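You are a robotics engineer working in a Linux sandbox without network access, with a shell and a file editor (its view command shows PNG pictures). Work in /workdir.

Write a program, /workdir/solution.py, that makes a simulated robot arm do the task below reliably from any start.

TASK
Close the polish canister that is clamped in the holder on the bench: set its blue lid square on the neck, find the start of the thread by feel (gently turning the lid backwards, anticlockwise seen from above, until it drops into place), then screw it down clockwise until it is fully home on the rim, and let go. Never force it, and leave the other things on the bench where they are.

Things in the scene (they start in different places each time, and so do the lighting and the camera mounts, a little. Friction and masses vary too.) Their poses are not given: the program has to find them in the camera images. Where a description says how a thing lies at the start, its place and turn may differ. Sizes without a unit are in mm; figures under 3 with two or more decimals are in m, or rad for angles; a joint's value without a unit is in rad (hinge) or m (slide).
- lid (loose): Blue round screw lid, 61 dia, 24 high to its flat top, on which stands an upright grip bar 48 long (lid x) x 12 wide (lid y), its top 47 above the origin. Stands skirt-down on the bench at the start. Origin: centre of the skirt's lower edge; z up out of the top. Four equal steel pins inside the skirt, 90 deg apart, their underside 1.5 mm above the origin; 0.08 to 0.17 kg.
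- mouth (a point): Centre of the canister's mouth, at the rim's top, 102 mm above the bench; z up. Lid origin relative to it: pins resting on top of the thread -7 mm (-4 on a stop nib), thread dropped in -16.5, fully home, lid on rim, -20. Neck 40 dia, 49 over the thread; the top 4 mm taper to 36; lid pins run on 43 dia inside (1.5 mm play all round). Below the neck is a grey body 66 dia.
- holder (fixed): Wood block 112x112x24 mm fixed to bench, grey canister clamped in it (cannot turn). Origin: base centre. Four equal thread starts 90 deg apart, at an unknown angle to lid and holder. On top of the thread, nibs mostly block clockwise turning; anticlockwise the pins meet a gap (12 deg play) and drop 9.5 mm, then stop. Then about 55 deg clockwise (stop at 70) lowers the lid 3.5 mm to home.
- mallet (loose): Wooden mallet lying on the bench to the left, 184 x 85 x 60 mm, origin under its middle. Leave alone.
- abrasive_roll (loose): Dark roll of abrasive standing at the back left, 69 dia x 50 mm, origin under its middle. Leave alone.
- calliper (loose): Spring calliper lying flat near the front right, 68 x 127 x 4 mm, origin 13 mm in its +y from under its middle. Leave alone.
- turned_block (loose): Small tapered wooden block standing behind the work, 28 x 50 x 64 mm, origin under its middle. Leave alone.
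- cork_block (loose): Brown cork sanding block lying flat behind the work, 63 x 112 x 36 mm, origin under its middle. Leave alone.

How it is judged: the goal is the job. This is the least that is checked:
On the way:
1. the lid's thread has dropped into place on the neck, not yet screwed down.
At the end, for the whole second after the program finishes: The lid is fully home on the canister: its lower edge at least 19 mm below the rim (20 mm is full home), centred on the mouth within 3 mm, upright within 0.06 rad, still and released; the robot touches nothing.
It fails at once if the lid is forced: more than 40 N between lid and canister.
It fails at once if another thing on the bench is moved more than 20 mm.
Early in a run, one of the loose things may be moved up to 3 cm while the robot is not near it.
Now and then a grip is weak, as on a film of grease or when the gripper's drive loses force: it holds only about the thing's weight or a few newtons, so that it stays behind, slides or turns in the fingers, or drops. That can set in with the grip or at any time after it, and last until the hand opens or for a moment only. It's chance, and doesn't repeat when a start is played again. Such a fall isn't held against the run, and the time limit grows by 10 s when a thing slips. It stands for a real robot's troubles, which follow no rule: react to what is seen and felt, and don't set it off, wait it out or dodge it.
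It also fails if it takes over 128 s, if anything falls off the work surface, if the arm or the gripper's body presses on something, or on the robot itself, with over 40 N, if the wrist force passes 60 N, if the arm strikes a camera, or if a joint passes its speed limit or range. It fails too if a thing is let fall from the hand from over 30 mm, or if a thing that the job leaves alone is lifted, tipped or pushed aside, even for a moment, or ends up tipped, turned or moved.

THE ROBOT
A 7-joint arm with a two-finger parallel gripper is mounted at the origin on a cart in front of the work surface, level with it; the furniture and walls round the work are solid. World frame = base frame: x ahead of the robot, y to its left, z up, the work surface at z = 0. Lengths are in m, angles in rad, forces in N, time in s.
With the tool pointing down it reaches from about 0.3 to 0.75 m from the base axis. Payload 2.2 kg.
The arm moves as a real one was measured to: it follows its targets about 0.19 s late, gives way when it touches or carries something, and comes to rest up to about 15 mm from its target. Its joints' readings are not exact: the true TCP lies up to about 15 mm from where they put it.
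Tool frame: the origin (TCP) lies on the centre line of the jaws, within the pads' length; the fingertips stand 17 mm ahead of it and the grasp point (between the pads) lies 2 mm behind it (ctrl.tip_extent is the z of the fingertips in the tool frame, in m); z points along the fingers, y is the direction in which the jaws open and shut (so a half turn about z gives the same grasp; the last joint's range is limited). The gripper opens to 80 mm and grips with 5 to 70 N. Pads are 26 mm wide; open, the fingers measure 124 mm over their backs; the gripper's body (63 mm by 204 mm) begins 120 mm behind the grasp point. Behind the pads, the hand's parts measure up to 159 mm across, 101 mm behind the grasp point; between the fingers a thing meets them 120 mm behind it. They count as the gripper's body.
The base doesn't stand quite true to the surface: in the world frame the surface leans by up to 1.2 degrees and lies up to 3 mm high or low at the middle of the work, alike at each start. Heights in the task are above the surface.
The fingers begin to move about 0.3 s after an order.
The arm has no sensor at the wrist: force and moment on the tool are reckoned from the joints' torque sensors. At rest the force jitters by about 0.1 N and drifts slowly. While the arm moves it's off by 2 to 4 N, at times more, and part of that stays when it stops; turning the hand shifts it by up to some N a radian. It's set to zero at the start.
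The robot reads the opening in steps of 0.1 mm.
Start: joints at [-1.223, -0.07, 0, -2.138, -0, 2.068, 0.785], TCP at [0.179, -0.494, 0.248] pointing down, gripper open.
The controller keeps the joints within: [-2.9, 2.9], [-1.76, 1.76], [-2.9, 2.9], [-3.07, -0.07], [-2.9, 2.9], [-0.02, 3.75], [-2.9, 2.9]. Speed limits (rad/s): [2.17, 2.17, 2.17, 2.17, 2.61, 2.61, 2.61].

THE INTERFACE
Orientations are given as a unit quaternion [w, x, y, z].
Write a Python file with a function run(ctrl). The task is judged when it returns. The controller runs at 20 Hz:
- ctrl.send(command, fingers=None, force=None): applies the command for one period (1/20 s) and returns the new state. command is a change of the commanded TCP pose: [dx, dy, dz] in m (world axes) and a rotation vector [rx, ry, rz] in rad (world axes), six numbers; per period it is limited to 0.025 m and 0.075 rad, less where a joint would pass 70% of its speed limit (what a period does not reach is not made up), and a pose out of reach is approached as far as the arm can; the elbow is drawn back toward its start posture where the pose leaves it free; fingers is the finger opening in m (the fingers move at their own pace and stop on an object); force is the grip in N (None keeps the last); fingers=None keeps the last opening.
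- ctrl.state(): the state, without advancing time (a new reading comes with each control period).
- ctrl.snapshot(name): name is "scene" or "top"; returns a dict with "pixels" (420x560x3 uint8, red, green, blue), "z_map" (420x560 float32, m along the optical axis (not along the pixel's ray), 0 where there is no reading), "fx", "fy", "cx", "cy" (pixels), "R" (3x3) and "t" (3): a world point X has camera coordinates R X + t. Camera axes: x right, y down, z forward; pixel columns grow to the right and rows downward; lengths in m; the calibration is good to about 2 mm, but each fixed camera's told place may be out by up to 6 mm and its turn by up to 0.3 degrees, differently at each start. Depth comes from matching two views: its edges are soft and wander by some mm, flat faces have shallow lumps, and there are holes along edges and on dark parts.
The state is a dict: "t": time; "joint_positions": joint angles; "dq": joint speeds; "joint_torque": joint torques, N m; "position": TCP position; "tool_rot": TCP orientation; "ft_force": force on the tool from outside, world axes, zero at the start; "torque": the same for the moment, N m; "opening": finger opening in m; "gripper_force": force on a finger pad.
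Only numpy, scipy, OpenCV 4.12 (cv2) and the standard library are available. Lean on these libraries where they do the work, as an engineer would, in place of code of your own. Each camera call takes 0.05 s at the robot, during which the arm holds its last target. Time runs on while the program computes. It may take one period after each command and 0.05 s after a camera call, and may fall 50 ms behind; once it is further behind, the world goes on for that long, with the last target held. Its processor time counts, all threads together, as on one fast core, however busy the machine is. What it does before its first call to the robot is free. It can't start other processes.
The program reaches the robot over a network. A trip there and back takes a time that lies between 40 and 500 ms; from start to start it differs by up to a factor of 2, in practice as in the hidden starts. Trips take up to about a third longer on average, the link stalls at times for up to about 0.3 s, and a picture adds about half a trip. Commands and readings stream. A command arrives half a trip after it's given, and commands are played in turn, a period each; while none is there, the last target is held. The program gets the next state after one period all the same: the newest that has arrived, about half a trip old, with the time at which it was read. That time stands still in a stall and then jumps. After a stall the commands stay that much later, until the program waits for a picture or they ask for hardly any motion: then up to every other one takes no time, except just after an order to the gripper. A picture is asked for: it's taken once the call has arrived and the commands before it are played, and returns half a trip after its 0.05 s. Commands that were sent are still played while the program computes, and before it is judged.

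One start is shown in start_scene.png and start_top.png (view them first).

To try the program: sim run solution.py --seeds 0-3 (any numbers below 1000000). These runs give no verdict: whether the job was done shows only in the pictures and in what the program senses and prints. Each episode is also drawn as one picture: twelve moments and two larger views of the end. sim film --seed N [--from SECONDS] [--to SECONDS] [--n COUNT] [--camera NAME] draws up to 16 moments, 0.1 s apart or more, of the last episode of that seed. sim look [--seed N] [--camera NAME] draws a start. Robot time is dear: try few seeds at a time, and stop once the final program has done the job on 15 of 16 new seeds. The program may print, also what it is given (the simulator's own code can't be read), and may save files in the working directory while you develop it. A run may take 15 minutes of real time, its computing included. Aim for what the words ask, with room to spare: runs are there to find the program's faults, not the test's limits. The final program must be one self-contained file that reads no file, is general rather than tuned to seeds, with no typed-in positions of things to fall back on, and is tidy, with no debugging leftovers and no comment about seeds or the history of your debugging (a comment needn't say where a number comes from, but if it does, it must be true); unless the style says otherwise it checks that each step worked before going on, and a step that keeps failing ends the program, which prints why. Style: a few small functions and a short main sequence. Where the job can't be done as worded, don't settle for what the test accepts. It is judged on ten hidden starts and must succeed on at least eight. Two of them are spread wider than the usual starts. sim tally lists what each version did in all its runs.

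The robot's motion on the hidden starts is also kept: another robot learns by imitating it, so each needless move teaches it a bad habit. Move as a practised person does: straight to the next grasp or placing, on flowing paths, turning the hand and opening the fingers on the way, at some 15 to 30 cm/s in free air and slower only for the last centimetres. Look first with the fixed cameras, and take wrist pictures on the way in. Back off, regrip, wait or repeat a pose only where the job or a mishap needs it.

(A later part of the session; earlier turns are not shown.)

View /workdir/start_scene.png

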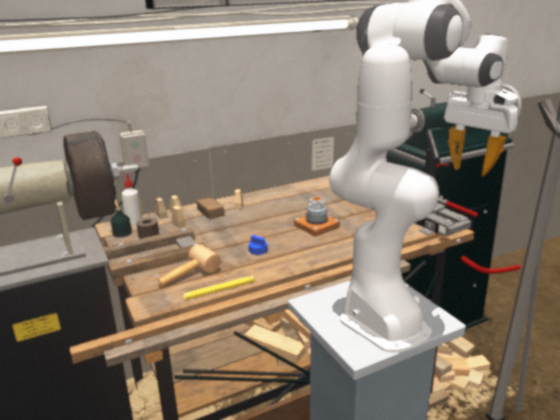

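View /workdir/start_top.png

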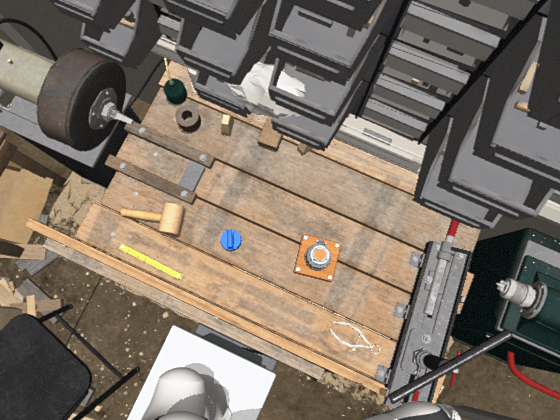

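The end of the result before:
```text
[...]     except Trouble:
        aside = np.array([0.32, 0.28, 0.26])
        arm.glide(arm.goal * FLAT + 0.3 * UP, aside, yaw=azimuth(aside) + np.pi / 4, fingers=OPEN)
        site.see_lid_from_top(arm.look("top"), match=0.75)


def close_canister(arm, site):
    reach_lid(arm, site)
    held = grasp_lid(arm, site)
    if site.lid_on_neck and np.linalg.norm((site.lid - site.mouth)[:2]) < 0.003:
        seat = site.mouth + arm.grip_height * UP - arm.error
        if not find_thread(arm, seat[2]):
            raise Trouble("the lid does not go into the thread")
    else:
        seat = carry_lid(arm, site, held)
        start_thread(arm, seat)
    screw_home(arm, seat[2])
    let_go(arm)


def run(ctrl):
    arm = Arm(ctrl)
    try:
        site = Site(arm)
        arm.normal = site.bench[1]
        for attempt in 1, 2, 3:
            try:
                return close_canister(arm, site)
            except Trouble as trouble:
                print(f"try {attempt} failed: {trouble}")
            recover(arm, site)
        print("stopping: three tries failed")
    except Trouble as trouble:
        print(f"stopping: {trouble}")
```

```bash
cd /workdir && cat -n solution.py
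```

```bash
cd /workdir && cat dev/dbg.py dev/rec.py dev/sum.py dev/tab.py; sim tally | tail -30
```

```text
     1	"""Close the polish canister: fetch the lid, set it on the neck, feel for the thread, screw it home.
     2	
     3	Places are measured in the top camera's frame. The arm's readings are tied to that frame through
     4	the round dark cap above its wrist; the scene camera watches the lid while the arm covers it.
     5	"""
     6	import contextlib
     7	
     8	import cv2
     9	import numpy as np
    10	from scipy import ndimage
    11	from scipy.interpolate import BPoly
    12	from scipy.optimize import least_squares
    13	from scipy.spatial.transform import Rotation as Rot
    14	
    15	UP, FLAT = np.array([0.0, 0.0, 1.0]), np.array([1.0, 1.0, 0.0])
    16	DEG, PERIOD = np.pi / 180, 0.05
    17	
    18	LID_RADIUS, LID_TOP = 0.0293, 0.024  # widths are those of the outline in pictures
    19	BAR_LENGTH, BAR_WIDTH, BAR_TOP = 0.0465, 0.011, 0.047
    20	RIM_HEIGHT = 0.102
    21	CAP_HEIGHT, CAP_RADIUS, CAP_SLOPE = 0.371, 0.033, 0.19  # the wrist's cap, above the TCP
    22	SHOULDER_CLEARANCE = 0.155  # a line of sight this far from the base's axis passes the arm
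    23	LANDING_DRIFT = np.array([-0.001, 0.001, 0.0])  # what the steering leaves of the arm's drift at touch-down
    24	SAG = 0.009  # how much lower the hand hangs than it reads, per metre of added reach
    25	HAND_SKEW = np.array([0.022, 0.004, 0.0])  # true tilt less the joints' reading, with the arm along x
    26	
    27	OPEN, EMPTY = 0.040, 0.006  # finger openings: round the bar; with the lid lost
    28	STRAINED, TWISTED = 0.013, 0.0155  # openings as a blocked bar prises the fingers apart
    29	FIRM, MEDIUM, LIGHT = 30, 18, 10  # grips to carry, screw and feel; the last two give way if the lid is blocked
    30	PRESS = 0.010  # how far below the hand its target is kept: some 8 N on the lid
    31	# The lid's edge is at least this far below the rim, allowing for the error in reading it:
    32	OFF_RIM, ON_THREAD, DROPPING, IN_THREAD, HOME = 0.0015, 0.004, 0.011, 0.0135, 0.0165
    33	
    34	
    35	class Trouble(Exception):
    36	    """A step did not work."""
    37	
    38	
    39	def azimuth(v):
    40	    return np.arctan2(v[1], v[0])
    41	
    42	
    43	def wrap(angle, period=2 * np.pi):
    44	    return (angle + period / 2) % period - period / 2
    45	
    46	
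    47	def circle(n):
    48	    angles = np.linspace(0, 2 * np.pi, n, endpoint=False)
    49	    return np.c_[np.cos(angles), np.sin(angles)]
    50	
    51	
    52	def skew(position):
    53	    return Rot.from_rotvec(azimuth(position) * UP).apply(HAND_SKEW)
    54	
    55	
    56	# ------------------------------------------------------------------ seeing
    57	
    58	class View:
    59	    """One picture. Its colours mix linearly when raised to gamma; nudge corrects the camera's told place."""
    60	
    61	    def __init__(self, shot, gamma, nudge):
    62	        self.rgb, self.gamma = shot["pixels"].astype(np.float32), gamma
    63	        self.R, self.eye = shot["R"], nudge - shot["R"].T @ shot["t"]
    64	        self.focal = np.array([shot["fx"], shot["fy"]])
    65	        self.centre = np.array([shot["cx"], shot["cy"]])
    66	        depth = np.where(shot["z_map"] > 0, shot["z_map"], np.nan)
    67	        self.cloud = self.eye + self.rays(np.dstack(np.indices(depth.shape)[::-1])) * depth[..., None]
    68	        x, y, z = np.moveaxis(self.cloud, -1, 0)
    69	        self.in_reach = (abs(x - 0.53) < 0.27) & (abs(y) < 0.42) & (abs(z - 0.1) < 0.15)
    70	
    71	    def rays(self, uv):
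    72	        return (uv - self.centre) / self.focal @ self.R[:2] + self.R[2]
    73	
    74	    def project(self, points):
    75	        c = (points - self.eye) @ self.R.T
    76	        return c[..., :2] / c[..., 2:] * self.focal + self.centre
    77	
    78	    def hit(self, uv, point, normal):
    79	        """Where a pixel's ray meets the plane through point."""
    80	        ray = self.rays(uv)
    81	        return self.eye + ray * ((point - self.eye) @ normal) / (ray @ normal)
    82	
    83	
    84	def largest(mask):
    85	    labels, n = ndimage.label(mask)
    86	    return labels == 1 + np.bincount(labels.ravel())[1:].argmax() if n else mask
    87	
    88	
    89	def centroid(mask):
    90	    return np.argwhere(mask).mean(0)[::-1]
    91	
    92	
    93	def find_bench(top):
    94	    """The bench's plane: a point on it and its normal."""
    95	    p = top.cloud[top.in_reach]
    96	    p = p[(abs(p[:, 0] - 0.52) < 0.18) & (abs(p[:, 2]) < 0.025)][::3]
    97	    terms = np.c_[p[:, :2], np.ones(len(p))]
    98	    c = least_squares(lambda c: terms @ c - p[:, 2], np.zeros(3), loss="cauchy", f_scale=0.003).x
    99	    normal = np.r_[-c[:2], 1]
   100	    return c[2] * UP, normal / np.linalg.norm(normal)
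   101	
   102	
   103	def find_mouth(top, point, normal):
   104	    """The centre of the disc of orange polish that shows at the rim's height."""
   105	    high = top.in_reach & (abs((top.cloud - point) @ normal - RIM_HEIGHT) < 0.018)
   106	    labels, _ = ndimage.label(ndimage.binary_opening(high))
   107	    warmth = (top.rgb[..., 0] - top.rgb[..., 2]) / (top.rgb.sum(-1) + 30)
   108	    for k in np.argsort(-np.bincount(labels.ravel())[1:])[:4] + 1:
   109	        neck = ndimage.binary_fill_holes(labels == k)
   110	        disc = largest(neck & (warmth > 0.65 * np.percentile(warmth[neck], 90)))
   111	        if 50 < disc.sum() < min(170, 0.7 * neck.sum()):
   112	            return top.hit(centroid(disc), point + RIM_HEIGHT * normal, normal)
   113	    raise Trouble("the canister's mouth is not in view")
   114	
   115	
   116	def lid_blob(view):
   117	    red, green, blue = np.moveaxis(view.rgb, -1, 0)
   118	    is_blue = blue - np.maximum(red, green) > 0.08 * (red + green + blue) + 3
   119	    core = largest(is_blue & view.in_reach)
   120	    if core.sum() < 40:
   121	        raise Trouble("the lid is not in view")
   122	    labels, _ = ndimage.label(is_blue)
   123	    return labels == labels[core][0]
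   124	
   125	
   126	def outline(view, blob, zoom=6):
   127	    """Sub-pixel edge of a blue blob: where its colour is half-way to that of its surroundings."""
   128	    (v0, u0), (v1, u1) = np.maximum(np.argwhere(blob).min(0) - 8, 0), np.argwhere(blob).max(0) + 9
   129	    light, blob = (view.rgb[v0:v1, u0:u1] / 255) ** view.gamma, blob[v0:v1, u0:u1]
   130	    blue = light[..., 2] - light[..., 0]
   131	
   132	    def level(mask):
   133	        total, weight = (ndimage.gaussian_filter(x * mask, 1.5, truncate=8) for x in (blue, 1.0))
   134	        return total / (weight + 1e-12)
   135	
   136	    near = ndimage.binary_dilation(blob, iterations=2)
   137	    excess = blue - (level(ndimage.binary_erosion(blob, iterations=2)) + level(~near)) / 2
   138	    fine = cv2.resize(np.where(near, excess, -0.1), None, fx=zoom, fy=zoom, interpolation=cv2.INTER_CUBIC)
   139	    contours, _ = cv2.findContours(np.uint8(fine > 0), cv2.RETR_EXTERNAL, cv2.CHAIN_APPROX_NONE)
   140	    return (max(contours, key=len)[::3, 0] + 0.5) / zoom - 0.5 + [u0, v0]
   141	
   142	
   143	def silhouette_distance(view, uv, origin, yaw):
   144	    """Signed distance, in pixels, from each of uv to the silhouette of an upright lid."""
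   145	    skirt = np.vstack([np.c_[LID_RADIUS * circle(36), np.full(36, z)] for z in (0, LID_TOP)])
   146	    bar = [[x * BAR_LENGTH / 2, y * BAR_WIDTH / 2, z] for x in (-1, 1) for y in (-1, 1) for z in (0.01, BAR_TOP)]
   147	    sides, turn = circle(72).T, Rot.from_rotvec(yaw * UP)
   148	    extents = [(view.project(origin + turn.apply(part)) @ sides).max(0) for part in (skirt, bar)]
   149	    return np.min([(uv @ sides - extent).max(1) for extent in extents], axis=0)
   150	
   151	
   152	def fit_lid(view, point, normal, yaws, match=0.4):
   153	    """Origin and yaw of the lid standing on a plane, from its outline, which may be partly hidden."""
   154	    blob = lid_blob(view)
   155	    uv = outline(view, blob)
   156	    guess = view.hit(centroid(blob), point + 0.015 * normal, normal) - 0.015 * normal
   157	    along = np.eye(3)[:2] - np.outer(normal[:2] / normal[2], UP)
   158	
   159	    def misfit(x, yaw):
   160	        r = silhouette_distance(view, uv, guess + x[:2] @ along, x[2]) + x[3]
   161	        hidden = -0.4 * np.sqrt(np.log1p((r / 0.4) ** 2))  # an edge inside the silhouette counts for little
   162	        return np.r_[np.where(r < 0, hidden, r), 2 * (x[2] - yaw), 5 * x[3]]
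   163	
   164	    fit = min((least_squares(misfit, [0, 0, yaw, 0], x_scale=[0.003, 0.003, 0.1, 1], ftol=1e-3, args=(yaw,))
   165	               for yaw in yaws), key=lambda fit: fit.cost)
   166	    if np.mean(abs(fit.fun) < 0.4) < match:
   167	        raise Trouble("the lid is not seen standing upright")
   168	    return guess + fit.x[:2] @ along, fit.x[2]
   169	
   170	
   171	def bar_yaw(top):
   172	    """The direction of the grip bar, from the edges inside the lid's outline."""
   173	    blob = lid_blob(top)
   174	    inner, shade = ndimage.binary_erosion(blob, iterations=2), top.rgb[..., 2]
   175	    slope = cv2.Scharr(shade, -1, 1, 0)[inner] + 1j * cv2.Scharr(shade, -1, 0, 1)[inner]
   176	    angle = np.angle((slope ** 2).sum()) / 2 + np.pi / 2
   177	    a, b = (top.hit(centroid(blob) + k * np.array([np.cos(angle), np.sin(angle)]), 0 * UP, UP) for k in (0, 1))
   178	    return azimuth(b - a)
   179	
   180	
   181	def sideways_miss(scene, expected, yaw):
   182	    """How far to one side of expected the held lid is seen; zero without a clear view of it."""
   183	    across = np.cross(UP, expected - scene.eye)
   184	    across /= np.linalg.norm(across)
   185	    with contextlib.suppress(Trouble):
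   186	        miss = (fit_lid(scene, expected, UP, [yaw], match=0.5)[0] - expected) @ across
   187	        if abs(miss) < 0.02:
   188	            return miss * across
   189	    return np.zeros(3)
   190	
   191	
   192	def arm_error(top, arm):
   193	    """Where the top camera sees the wrist's cap, less where the joints put it; None if it is hidden."""
   194	    wrist = arm.tool * Rot.from_rotvec((np.pi / 4 - arm.wrist) * UP)
   195	    centre = told = arm.position - CAP_HEIGHT * wrist.apply(UP)
   196	    face = (wrist * Rot.from_euler("y", -CAP_SLOPE)).as_matrix()
   197	    spokes, grey = circle(90) @ face[:, :2].T, top.rgb.mean(-1)
   198	    shelves = ndimage.binary_dilation(top.cloud[..., 2] > told[2] + 0.1, iterations=5)
   199	    for span, tolerance in (0.022, 0.003), (0.004, 0.0007):
   200	        radii = np.arange(CAP_RADIUS - span, CAP_RADIUS + span, 0.0002)
   201	        uv = top.project(centre + spokes[:, None] * radii[:, None])
   202	        lines = ndimage.map_coordinates(grey, [uv[..., 1], uv[..., 0]], order=1)
   203	        bright = lines > 1.5 * np.median(lines[:, :5])
   204	        u, v = uv[np.arange(len(uv)), bright.argmax(1)].T
   205	        clear = bright.any(1) & ~bright[:, 0] & ~ndimage.map_coordinates(shelves, [v, u], order=0)
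   206	        edge = (spokes * radii[bright.argmax(1), None])[clear] @ face[:, :2]
   207	        if len(edge) < 35:
   208	            return None
   209	        fit = least_squares(lambda c: np.linalg.norm(edge - c, axis=1) - CAP_RADIUS, np.zeros(2),
   210	                            loss="cauchy", f_scale=tolerance)
   211	        centre = centre + face[:, :2] @ fit.x
   212	    local = (top.cloud - centre) @ face
   213	    on_cap = (np.linalg.norm(local[..., :2], axis=-1) < 0.75 * CAP_RADIUS) & (abs(local[..., 2]) < 0.03)
   214	    if np.sum(abs(fit.fun) < 0.001) < 35 or on_cap.sum() < 50:
   215	        return None
   216	    return top.hit(top.project(centre), centre + np.median(local[on_cap, 2]) * face[:, 2], face[:, 2]) - told
   217	
   218	
   219	class Site:
   220	    """The bench, the mouth, the scene camera's offset, and where the lid was last seen."""
   221	
   222	    def __init__(self, arm):
   223	        top, scene = arm.look("top"), arm.look("scene")
   224	        self.bench = find_bench(top)
   225	        self.mouth = find_mouth(top, *self.bench)
   226	        self.see_lid_from_top(top, match=0.4)
   227	        offset = self.lid - fit_lid(scene, *self.bench, [self.lid_yaw])[0]
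   228	        ray = self.lid - scene.eye
   229	        self.nudge = offset - ray * (offset @ ray) / (ray @ ray)
   230	        self.lid_in_side_view, self.free_spot = True, self.lid
   231	        self.top, self.side_eye = top, scene.eye
   232	
   233	    def wrist_hidden(self, tcp):
   234	        """Whether the shelves would hide much of the wrist's cap from the top camera."""
   235	        u, v = self.top.project(tcp + np.c_[CAP_RADIUS * circle(24), np.full(24, CAP_HEIGHT)]).T
   236	        heights = ndimage.map_coordinates(self.top.cloud[..., 2], [v, u], order=0)
   237	        return np.mean(heights < CAP_HEIGHT) < 0.6
   238	
   239	    def sidestep(self):
   240	        """How far short of the mouth the lid must stop for the scene camera to see it past the arm's shoulder."""
   241	        sight = (self.mouth - self.side_eye) * FLAT
   242	        left = np.cross(UP, sight) / np.linalg.norm(sight)
   243	        lever = np.linalg.norm(sight) / np.linalg.norm(self.side_eye[:2])
   244	        return max(SHOULDER_CLEARANCE - self.side_eye @ left, 0) * lever * left
   245	
   246	    def see_lid_from_top(self, top, match):
   247	        point, normal = self.bench
   248	        height = np.nanmedian((top.cloud[lid_blob(top)] - point) @ normal)
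   249	        self.lid_on_neck, self.lid_in_side_view = height > 0.09, False
   250	        self.lid_yaw = bar_yaw(top)
   251	        if self.lid_on_neck:
   252	            point, match = self.mouth - 0.007 * UP, 0.2
   253	        self.lid, _ = fit_lid(top, point, normal, [self.lid_yaw], match)
   254	
   255	    def see_lid_from_side(self, arm, yaws, match=0.4):
   256	        scene = arm.look("scene", self.nudge)
   257	        lid, yaw = fit_lid(scene, *self.bench, yaws, match)
   258	        if np.nanmedian(scene.cloud[lid_blob(scene)][:, 2]) > lid[2] + 0.05:
   259	            raise Trouble("the lid is not on the bench")
   260	        self.lid, self.lid_yaw, self.lid_on_neck, self.lid_in_side_view = lid, yaw, False, True
   261	
   262	
   263	# ------------------------------------------------------------------ moving
   264	
   265	class Arm:
   266	    """A hand that points at the bench: its commanded pose (goal, goal_yaw) and its newest readings."""
   267	
   268	    def __init__(self, ctrl):
   269	        self.ctrl, self.state = ctrl, ctrl.state()
   270	        self.goal, self.goal_rotation = self.position.copy(), self.tool
   271	        self.goal_yaw, self.tilt = azimuth(self.tool.apply([1, 0, 0])), np.zeros(3)
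   272	        self.normal = UP  # the bench's
   273	        self.error = None  # where the top camera sees the wrist, less its reading
   274	        self.slack = np.zeros(3)  # where the free hand comes to rest sideways, less its target
   275	        self.grip_height = LID_TOP + ctrl.tip_extent  # TCP over the lid's origin, fingertips on its top
< truncated lines 276-298 >
...       yaw0, turn = self.goal_yaw, 0 if yaw is None else yaw - self.goal_yaw
   299	        fast = round(max((length[-1] - creep) / speed, abs(turn) / 1.2, 0.25) / PERIOD)
   300	        ease = np.hanning(min(fast, 10) + 2)[1:-1]
   301	        slow = np.full(round(creep / 0.03 / PERIOD), 0.03 * PERIOD)
   302	        pace = np.convolve(np.r_[np.full(fast, (length[-1] - slow.sum()) / fast), slow], ease / ease.sum())
   303	        done, throttle = 0.0, 1.0
   304	        for stride in pace:
   305	            if holding and self.opening < EMPTY:
   306	                throttle -= 0.2
   307	                if throttle < 0.1:
   308	                    break
   309	            done += throttle * stride
   310	            share = min(done / (length[-1] - creep), 1)
   311	            self.step(np.array([np.interp(done, length, c) for c in curve.T]), yaw0 + share * turn, **grip)
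   312	        if holding:
   313	            self.check_hold()
   314	
   315	    def offset(self, near):
   316	        """The TCP's true place less its reading, with the hand near a given point."""
   317	        return self.error + CAP_HEIGHT * np.cross(UP, skew(near))
   318	
   319	    def check_hold(self):
   320	        if self.opening < EMPTY:
   321	            raise Trouble("the lid is not in the fingers")
   322	
   323	    def look(self, camera, nudge=0.0):
   324	        shot = self.ctrl.snapshot(camera)
   325	        self.state = self.ctrl.state()
   326	        return View(shot, 2.2 if camera == "scene" else 1.0, nudge)
   327	
   328	    def locate(self):
   329	        """With the hand at rest, update its error; says whether the wrist was seen."""
   330	        error = arm_error(self.look("top"), self)
   331	        if error is not None:
   332	            self.error = error
   333	        if self.error is None:
   334	            raise Trouble("the wrist is not in view")
   335	        return error is not None
   336	
   337	
   338	def close_fingers(arm, force):
   339	    arm.wait(0.7, fingers=0.0, force=force)
   340	
   341	
   342	def press_and_turn(arm, rate, near, press=PRESS):
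   343	    """One period of turning under light pressure. The hand goes with the lid sideways, but stays near."""
   344	    arm.check_hold()
   345	    outwards = near * FLAT / np.linalg.norm(near[:2])  # the way the pressed arm yields
   346	    place = np.r_[np.clip(arm.position, near - 0.006, near + 0.006)[:2], arm.position[2]]
   347	    target = place - arm.slack - press * (UP + 0.2 * outwards)
   348	    yaw = np.clip(arm.goal_yaw + rate * PERIOD,  # the target never gets far ahead of the hand
   349	                  min(arm.goal_yaw, arm.yaw - 24 * DEG), max(arm.goal_yaw, arm.yaw + 12 * DEG))
   350	    arm.step(arm.goal + 0.1 * (target - arm.goal), yaw)
   351	
   352	
   353	def regrip(arm, force, yaw):
   354	    """Loosen the resting lid so that it settles, follow it down with the fingertips, and take it again."""
   355	    loose = arm.opening + 0.012
   356	    arm.glide(arm.goal, yaw=yaw, fingers=loose)
   357	    for _ in range(50):
   358	        if arm.opening > loose - 0.001 and arm.state["gripper_force"] > 1:
   359	            break
   360	        arm.step(arm.goal + 0.1 * (arm.position[2] - PRESS - arm.goal[2]) * UP, yaw)
   361	    close_fingers(arm, force)
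   362	    arm.wait(0.5)
   363	
   364	
   365	def let_go(arm):
   366	    """Take the pressure off while the fingers open, then rise clear."""
   367	    arm.glide(arm.position - arm.slack, fingers=OPEN)
   368	    arm.glide(arm.goal + 0.07 * UP, speed=0.2)
   369	
   370	
   371	# ------------------------------------------------------------------ the steps
   372	
   373	def reach_lid(arm, site):
   374	    """Fly to just above the lid, look again, and come down until the fingertips rest on it."""
   375	    middle = azimuth(site.lid) + np.pi / 4 - 0.25  # leaves the last joint room to turn both ways
   376	    yaw = middle + wrap(site.lid_yaw - middle, np.pi)
   377	    hover = site.lid + 0.11 * UP
   378	    if site.lid_in_side_view:
   379	        hover[0] = min(hover[0], 0.57)  # further out, the shelves hide the wrist from the top camera
   380	    arm.glide(hover * FLAT + max(arm.goal[2], hover[2] + 0.05) * UP, hover, yaw=yaw, fingers=OPEN)
   381	    if site.lid_in_side_view:
   382	        site.see_lid_from_side(arm, [yaw])
   383	        yaw = site.lid_yaw
   384	    arm.locate()
   385	    arm.slack = (arm.position - arm.goal) * FLAT
   386	    touch = site.lid + arm.grip_height * UP - arm.offset(site.lid) - arm.slack
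   387	    arm.glide(touch + 0.06 * UP, touch + 0.04 * UP, touch - 0.004 * UP, yaw=yaw, speed=0.15, creep=0.012)
   388	
   389	
   390	def grasp_lid(arm, site):
   391	    """Grip the bar; returns the lid's origin in the tool's frame."""
   392	    for _ in range(3):
   393	        close_fingers(arm, FIRM)
   394	        if site.lid_in_side_view:
   395	            site.see_lid_from_side(arm, [arm.goal_yaw], match=0.3)
   396	        else:
   397	            arm.wait(0.5)
   398	        arm.check_hold()
   399	        if arm.opening < STRAINED and arm.state["gripper_force"] > 0.7 * FIRM:
   400	            held = arm.tool.inv().apply(site.lid - arm.offset(site.lid) - arm.position)
   401	            return held if site.lid_in_side_view else np.array([held[0], 0, arm.grip_height])
   402	        print("the grip is not firm: taking it again")
   403	        arm.wait(0.6, fingers=OPEN)
   404	    raise Trouble("no firm grip on the bar")
   405	
   406	
   407	def carry_lid(arm, site, held):
   408	    """Bring the lid to the mouth and look; returns the TCP's reading with the lid's origin at the mouth."""
   409	    swing = azimuth(site.mouth) - azimuth(site.lid)
   410	    turn = swing + arm.wrist - np.clip(arm.wrist, -1.0, 1.5)  # the last joint moves only to gain room
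   411	    tool = Rot.from_rotvec(turn * UP) * arm.tool
   412	    hover = site.mouth + 0.014 * UP - tool.apply(held) - arm.offset(site.mouth)
   413	    wrist_hidden, error_before = site.wrist_hidden(hover), arm.error
   414	    hover += (site.sidestep() if wrist_hidden else 0) - arm.slack
   415	    lift = (0.03 if site.lid_on_neck else 0.14) * UP
   416	    arm.glide(arm.goal + lift, hover + 0.35 * lift, hover + 0.45 * lift, hover,
   417	              yaw=arm.goal_yaw + turn, creep=0.015, holding=True)
   418	    side = arm.look("scene", site.nudge) if wrist_hidden or not arm.locate() else None
   419	    arm.check_hold()
   420	    arm.slack = (arm.position - arm.goal) * FLAT
   421	    seat = site.mouth - arm.tool.apply(held) - arm.offset(site.mouth)
   422	    seat[2] += (arm.error - error_before)[2] / 2  # the camera's heights are no surer than the joints'
   423	    seat[2] += SAG * (np.linalg.norm(site.mouth[:2]) - np.linalg.norm(site.lid[:2]))
   424	    if side:
   425	        seat -= sideways_miss(side, site.mouth + arm.position - seat, arm.yaw)
   426	    return seat - LANDING_DRIFT
   427	
   428	
   429	def lower_lid(arm, seat):
   430	    """Come straight down on seat, steering out the arm's drift, and press; returns the depth reached."""
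   431	    sent = [arm.goal] * 13  # about as many periods as pass before a command shows in the readings
   432	    while arm.goal[2] > seat[2] - 0.006 - PRESS:
   433	        arm.check_hold()
   434	        if arm.position[2] > seat[2] + 0.002:
   435	            arm.slack += 0.2 * ((arm.position - sent[-13]) * FLAT - arm.slack)
   436	        speed = 0.008 if seat[2] - 0.004 < arm.goal[2] < seat[2] + 0.009 else 0.025
   437	        sent.append(arm.goal + 0.3 * (seat - arm.slack - arm.goal) * FLAT - speed * PERIOD * UP)
   438	        arm.step(sent[-1], arm.goal_yaw)
   439	    for _ in range(16):
   440	        if seat[2] - arm.position[2] > ON_THREAD:
   441	            break
   442	        arm.wait(PERIOD)
   443	    return seat[2] - arm.position[2]
   444	
   445	
   446	def sink_into_gap(arm, level):
   447	    """Stop turning, ease off the gap's wall if the lid has met it, and follow the lid down; says if it went."""
   448	    yaw = arm.yaw - (6 * DEG if arm.opening > STRAINED else 0)
   449	    arm.glide(arm.goal * FLAT + (level - HOME - PRESS) * UP, yaw=yaw)
   450	    for _ in range(30):
   451	        if level - arm.position[2] > IN_THREAD:
   452	            return True
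   453	        arm.wait(PERIOD)
   454	    return False
   455	
   456	
   457	def find_thread(arm, level):
   458	    """Turn anticlockwise with a light grip, a good quarter turn at most; says whether the lid dropped."""
   459	    start, near, grip = arm.yaw, arm.position, None
   460	    for _ in range(300):
   461	        depth = level - arm.position[2]
   462	        if grip != LIGHT and (grip is None or depth > ON_THREAD):  # off the neck, a light grip would let it tilt
   463	            grip = LIGHT if depth > ON_THREAD else MEDIUM
   464	            arm.wait(PERIOD, fingers=0.0, force=grip)
   465	        if arm.opening > STRAINED and arm.state["gripper_force"] < 0.7 * LIGHT:
   466	            print("the grip has gone weak: taking it again")
   467	            regrip(arm, grip, arm.yaw - 5 * DEG)
   468	        elif depth > DROPPING or arm.opening > STRAINED:
   469	            return sink_into_gap(arm, level)
   470	        elif arm.yaw > start + (105 if depth > ON_THREAD else 20) * DEG or arm.wrist < -2.7:  # a nib is soon passed
   471	            break
   472	        press_and_turn(arm, 20 * DEG, near)
   473	    return False
   474	
   475	
   476	def start_thread(arm, seat):
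   477	    """Set the lid on the neck and find the thread; if it stands on the rim, lift it and try just beside."""
   478	    yaw = arm.goal_yaw
   479	    for k, offset in enumerate([(0, 0), *0.0055 * circle(6)[[3, 0, 4, 1, 5, 2]]]):
   480	        spot = seat + [*offset, 0]
   481	        above = spot - arm.slack + 0.013 * UP
   482	        if k:
   483	            print("the lid is not on the neck: trying beside")
   484	            arm.glide(arm.goal * FLAT + above[2] * UP, speed=0.06, holding=True, fingers=0.0, force=FIRM)
   485	        if k or np.linalg.norm(above - arm.goal) > 0.013:
   486	            arm.glide(above + 0.008 * UP, above, yaw=yaw + k % 2 * 15 * DEG, speed=0.12)  # the turn misses a nib
   487	            arm.wait(0.4)
   488	        depth = lower_lid(arm, spot)
   489	        if depth < -0.004:
   490	            raise Trouble("the lid has slid in the fingers")
   491	        if depth > OFF_RIM and find_thread(arm, seat[2]):
   492	            return
   493	    raise Trouble("the lid does not go into the thread")
   494	
   495	
   496	def screw_home(arm, level):
   497	    """Turn clockwise to a set angle past where the thread begins to draw the lid down; check that it is home."""
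   498	    yaws, depths, extra, regrips = [], [], 0.0, 0
   499	    start, lead_in, near = arm.yaw, arm.yaw, arm.position
   500	    arm.wait(PERIOD, fingers=0.0, force=MEDIUM)
   501	    for _ in range(400):
   502	        end = lead_in - 42 * DEG - extra
   503	        press_and_turn(arm, np.clip(5 * (end - arm.goal_yaw), -35 * DEG, 0), near, press=0.8 * PRESS)
   504	        depth = level - arm.position[2]
   505	        if arm.yaw < start - 3 * DEG:
   506	            yaws.append(arm.yaw)
   507	            depths.append(depth)
   508	            if depth < min(depths) + 0.0005:
   509	                lead_in = arm.yaw
   510	        arrived = arm.yaw < end + 5 * DEG
   511	        if regrips > 2 or extra > 13 * DEG or arm.yaw < start - 115 * DEG or arm.wrist > 2.8:
   512	            break
   513	        if depths and arm.opening > (STRAINED if arrived else TWISTED):
   514	            print("the bar twists in the fingers: taking it again")
   515	            regrips += 1
   516	            regrip(arm, MEDIUM, arm.yaw + 10 * DEG)
   517	        elif arrived:
   518	            sinking = depth - np.interp(-arm.yaw - 5 * DEG, -np.minimum.accumulate(yaws), depths)
   519	            if sinking < 0.0002 and depth > max(HOME, min(depths) + 0.0015):
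   520	                print(f"home: {1000 * depth:.1f} mm below the rim as read, {1000 * (depth - min(depths)):.1f} mm "
   521	                      f"of it over the last {(yaws[np.argmin(depths)] - arm.yaw) / DEG:.0f} degrees")
   522	                return
   523	            extra += 6 * DEG
   524	    raise Trouble("the lid did not screw fully home")
   525	
   526	
   527	def put_down(arm, site):
   528	    """Stand the lid on the bench where it first was, to take it afresh."""
   529	    spot = site.free_spot + arm.grip_height * UP - arm.offset(site.free_spot)
   530	    high = site.mouth[2] + 0.11
   531	    yaw = azimuth(spot) + np.pi / 4 - 0.25
   532	    arm.glide(arm.goal + 0.04 * UP, speed=0.08, holding=True, fingers=0.0, force=FIRM)
   533	    arm.glide(arm.goal * FLAT + high * UP, spot * FLAT + high * UP, spot + 0.08 * UP, spot - 0.003 * UP,
   534	              yaw=yaw, creep=0.03, holding=True)
   535	    arm.wait(0.6)
   536	
   537	
   538	def recover(arm, site):
   539	    """Free the hand safely, then find the lid: from the side, or else with the arm out of the top camera's way."""
   540	    if EMPTY < arm.opening < OPEN / 2 and site.mouth[2] + arm.grip_height - (arm.position + arm.error)[2] < IN_THREAD:
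   541	        with contextlib.suppress(Trouble):
   542	            put_down(arm, site)
   543	    if arm.opening > EMPTY or arm.goal[2] < 0.1:
   544	        let_go(arm)
   545	    try:
   546	        site.see_lid_from_side(arm, np.arange(4) * np.pi / 4, match=0.75)
   547	    except Trouble:
   548	        aside = np.array([0.32, 0.28, 0.26])
   549	        arm.glide(arm.goal * FLAT + 0.3 * UP, aside, yaw=azimuth(aside) + np.pi / 4, fingers=OPEN)
   550	        site.see_lid_from_top(arm.look("top"), match=0.75)
   551	
   552	
   553	def close_canister(arm, site):
   554	    reach_lid(arm, site)
   555	    held = grasp_lid(arm, site)
   556	    if site.lid_on_neck and np.linalg.norm((site.lid - site.mouth)[:2]) < 0.003:
   557	        seat = site.mouth + arm.grip_height * UP - arm.error
   558	        if not find_thread(arm, seat[2]):
   559	            raise Trouble("the lid does not go into the thread")
   560	    else:
   561	        seat = carry_lid(arm, site, held)
   562	        start_thread(arm, seat)
   563	    screw_home(arm, seat[2])
   564	    let_go(arm)
   565	
   566	
   567	def run(ctrl):
   568	    arm = Arm(ctrl)
   569	    try:
   570	        site = Site(arm)
   571	        arm.normal = site.bench[1]
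   572	        for attempt in 1, 2, 3:
   573	            try:
   574	                return close_canister(arm, site)
   575	            except Trouble as trouble:
   576	                print(f"try {attempt} failed: {trouble}")
   577	            recover(arm, site)
   578	        print("stopping: three tries failed")
   579	    except Trouble as trouble:
   580	        print(f"stopping: {trouble}")
```

```text

_sm=sideways_miss
def sideways_miss(*a):
    r=_sm(*a); print('sideways',r*1e3); return r

# ---- dev recorder
import pickle as _pk, os as _os, sys as _sys
_run=run
class _Rec:
    def __init__(s,c):
        s.c=c; s.tip_extent=c.tip_extent; s.log=[]; s.pics=[]; st=c.state(); s.p=st['position'].copy(); s.R=Rot.from_quat(st['tool_rot'],scalar_first=True)
    def tag(s):
        f=_sys._getframe(2)
        while 'self' in f.f_locals or f.f_code.co_name.startswith('<'): f=f.f_back
        return f.f_locals.get('TAG',f.f_code.co_name)
    def state(s): return s.c.state()
    def send(s,cmd,**k):
        st=s.c.send(cmd,**k); s.p=s.p+cmd[:3]; s.R=Rot.from_rotvec(cmd[3:])*s.R
        s.log.append(dict(st,cp=s.p,cR=s.R.as_quat(),tag=s.tag(),k=k)); return st
    def snapshot(s,n):
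        x=s.c.snapshot(n); s.pics.append((s.tag(),n,x,s.c.state())); return x
def run(ctrl):
    r=_Rec(ctrl); np.set_printoptions(precision=4,suppress=True)
    try: _run(r)
    finally:
        s=r.pics[0][2]; name='dev/L%04d.pkl'%(int(abs(s['t']).sum()*1e6)%10000); print(name)
        _pk.dump((r.log,r.pics),open(name,'wb'))
import sys,pickle; sys.path.insert(0,'.')
from solution import *
np.set_printoptions(precision=1,suppress=True,linewidth=200)
W,H=620,300; ims=[]
for f in sys.argv[1:]:
    log,pics=pickle.load(open(f,'rb'))[:2]
    L=[l for l in log if l['tag'] in('press_and_turn','screw_home','sink_into_gap','regrip','find_thread','let_go')]
    im=np.full((H,W,3),255,'u1')
    if L:
      R=Rot.from_quat([l['tool_rot'] for l in L],scalar_first=True); y=np.degrees(np.unwrap(R.as_euler('xyz')[:,2])); y-=y.max(); z=np.array([l['position'][2] for l in L])*1e3; z-=z.min()
      op=np.array([l['opening'] for l in L])*1e3; F=np.array([l['ft_force'] for l in L])
      X=(W-20+y*5).astype(int); f_=lambda v:(H-15-np.clip(v,-1,19)*14).astype(int)
      for g in range(0,20,2): cv2.line(im,(0,int(f_(g))),(W,int(f_(g))),(225,)*3); cv2.putText(im,str(g),(0,int(f_(g))),0,.35,(0,0,0))
      for g in range(0,120,10): cv2.line(im,(W-20-5*g,0),(W-20-5*g,H),(225,)*3); cv2.putText(im,str(-g),(W-30-5*g,H-2),0,.35,(0,0,0))
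      for v,c in((F[:,2],(255,200,200)),(op,(0,160,0)),(z,(0,0,220))): cv2.polylines(im,[np.c_[X,f_(v)].astype('i4')],False,c,1,cv2.LINE_AA)
      m=np.array([l['tag']=='press_and_turn' for l in L]); P=np.array([l['position'] for l in L])+R.apply([0,0,.03])
      if m.sum()>5:
        A=np.concatenate([np.c_[np.eye(2),-r[:2,:2]] for r in R[m].as_matrix()]); x=np.linalg.lstsq(A,P[m,:2].ravel(),rcond=None)[0]
        first=P[0,:2]+R[0].as_matrix()[:2,:2]@x[2:]-x[:2]
        print(f,'ecc',x[2:]*1e3,'first off',first*1e3,'q7 %.2f..%.2f'%(min(l['joint_positions'][6] for l in L),max(l['joint_positions'][6] for l in L)))
    cv2.putText(im,f,(30,15),0,.5,(0,0,0)); ims.append(im)
ims+=[ims[0]*0]*(-len(ims)%3)
cv2.imwrite('dev/a.png',np.vstack([np.hstack(ims[i:i+3]) for i in range(0,len(ims),3)]))
import sys,pickle,numpy as np
from scipy.spatial.transform import Rotation as Rot
np.set_printoptions(precision=2,suppress=True,linewidth=200,floatmode='fixed')
log=pickle.load(open(sys.argv[1],'rb'))[0]
log=[l for l in log if float(sys.argv[2])<=l['t']<=float(sys.argv[3])][::int(sys.argv[4])]
for l in log:
    R=Rot.from_quat(l['tool_rot'],scalar_first=True); y=lambda R:np.degrees(np.arctan2(*R.apply([1,0,0])[1::-1]))
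    print('%5.2f %-6s'%(l['t'],l['tag'][:6]),'yaw %6.1f %6.1f'%(y(R),y(Rot.from_quat(l['cR']))),l['position']*1e3,(l['position']-l['cp'])*1e3,np.degrees(R.apply([0,0,1])[:2]),'op %.1f %.1f'%(l['opening']*1e3,l['gripper_force']),l['ft_force'],l['torque'],'%.2f'%l['joint_torque'][6])
versions 1-7: 17 runs
version 8, dev/x3.py: 1 runs, on seeds 9; peak wrist force 8 N, highest fall 0 mm, largest shift of a thing to be left alone 0 mm
version 9, dev/x1.py: 1 runs, on seeds 10; peak wrist force 9 N, highest fall 29 mm, largest shift of a thing to be left alone 0 mm
version 10, dev/x2.py: 1 runs, on seeds 11; peak wrist force 13 N, highest fall 23 mm, largest shift of a thing to be left alone 0 mm
version 11, dev/x3.py: 1 runs, on seeds 12; peak wrist force 14 N, highest fall 14 mm, largest shift of a thing to be left alone 0 mm
version 12, dev/x1.py: 1 runs, on seeds 10; peak wrist force 26 N, highest fall 30 mm, largest shift of a thing to be left alone 0 mm
version 13, dev/x2.py: 1 runs, on seeds 13; peak wrist force 11 N, highest fall 9 mm, largest shift of a thing to be left alone 90 mm
version 14, dev/x3.py: 1 runs, on seeds 12; peak wrist force 12 N, highest fall 0 mm, largest shift of a thing to be left alone 0 mm
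version 15, dev/x1.py: 2 runs, on seeds 5,13; peak wrist force 11 N, highest fall 0 mm, largest shift of a thing to be left alone 0 mm
version 16, dev/x3.py: 1 runs, on seeds 12; peak wrist force 11 N, highest fall 0 mm, largest shift of a thing to be left alone 0 mm
version 17, dev/x.py: 6 runs, on seeds 13-18; peak wrist force 13 N, highest fall 0 mm, largest shift of a thing to be left alone 0 mm
version 18, dev/x.py: 1 runs, on seeds 10; peak wrist force 10 N, highest fall 0 mm, largest shift of a thing to be left alone 0 mm
version 19, dev/x2.py: 1 runs, on seeds 16; peak wrist force 15 N, highest fall 4 mm, largest shift of a thing to be left alone 0 mm
The program as it stands hasn't run.
```

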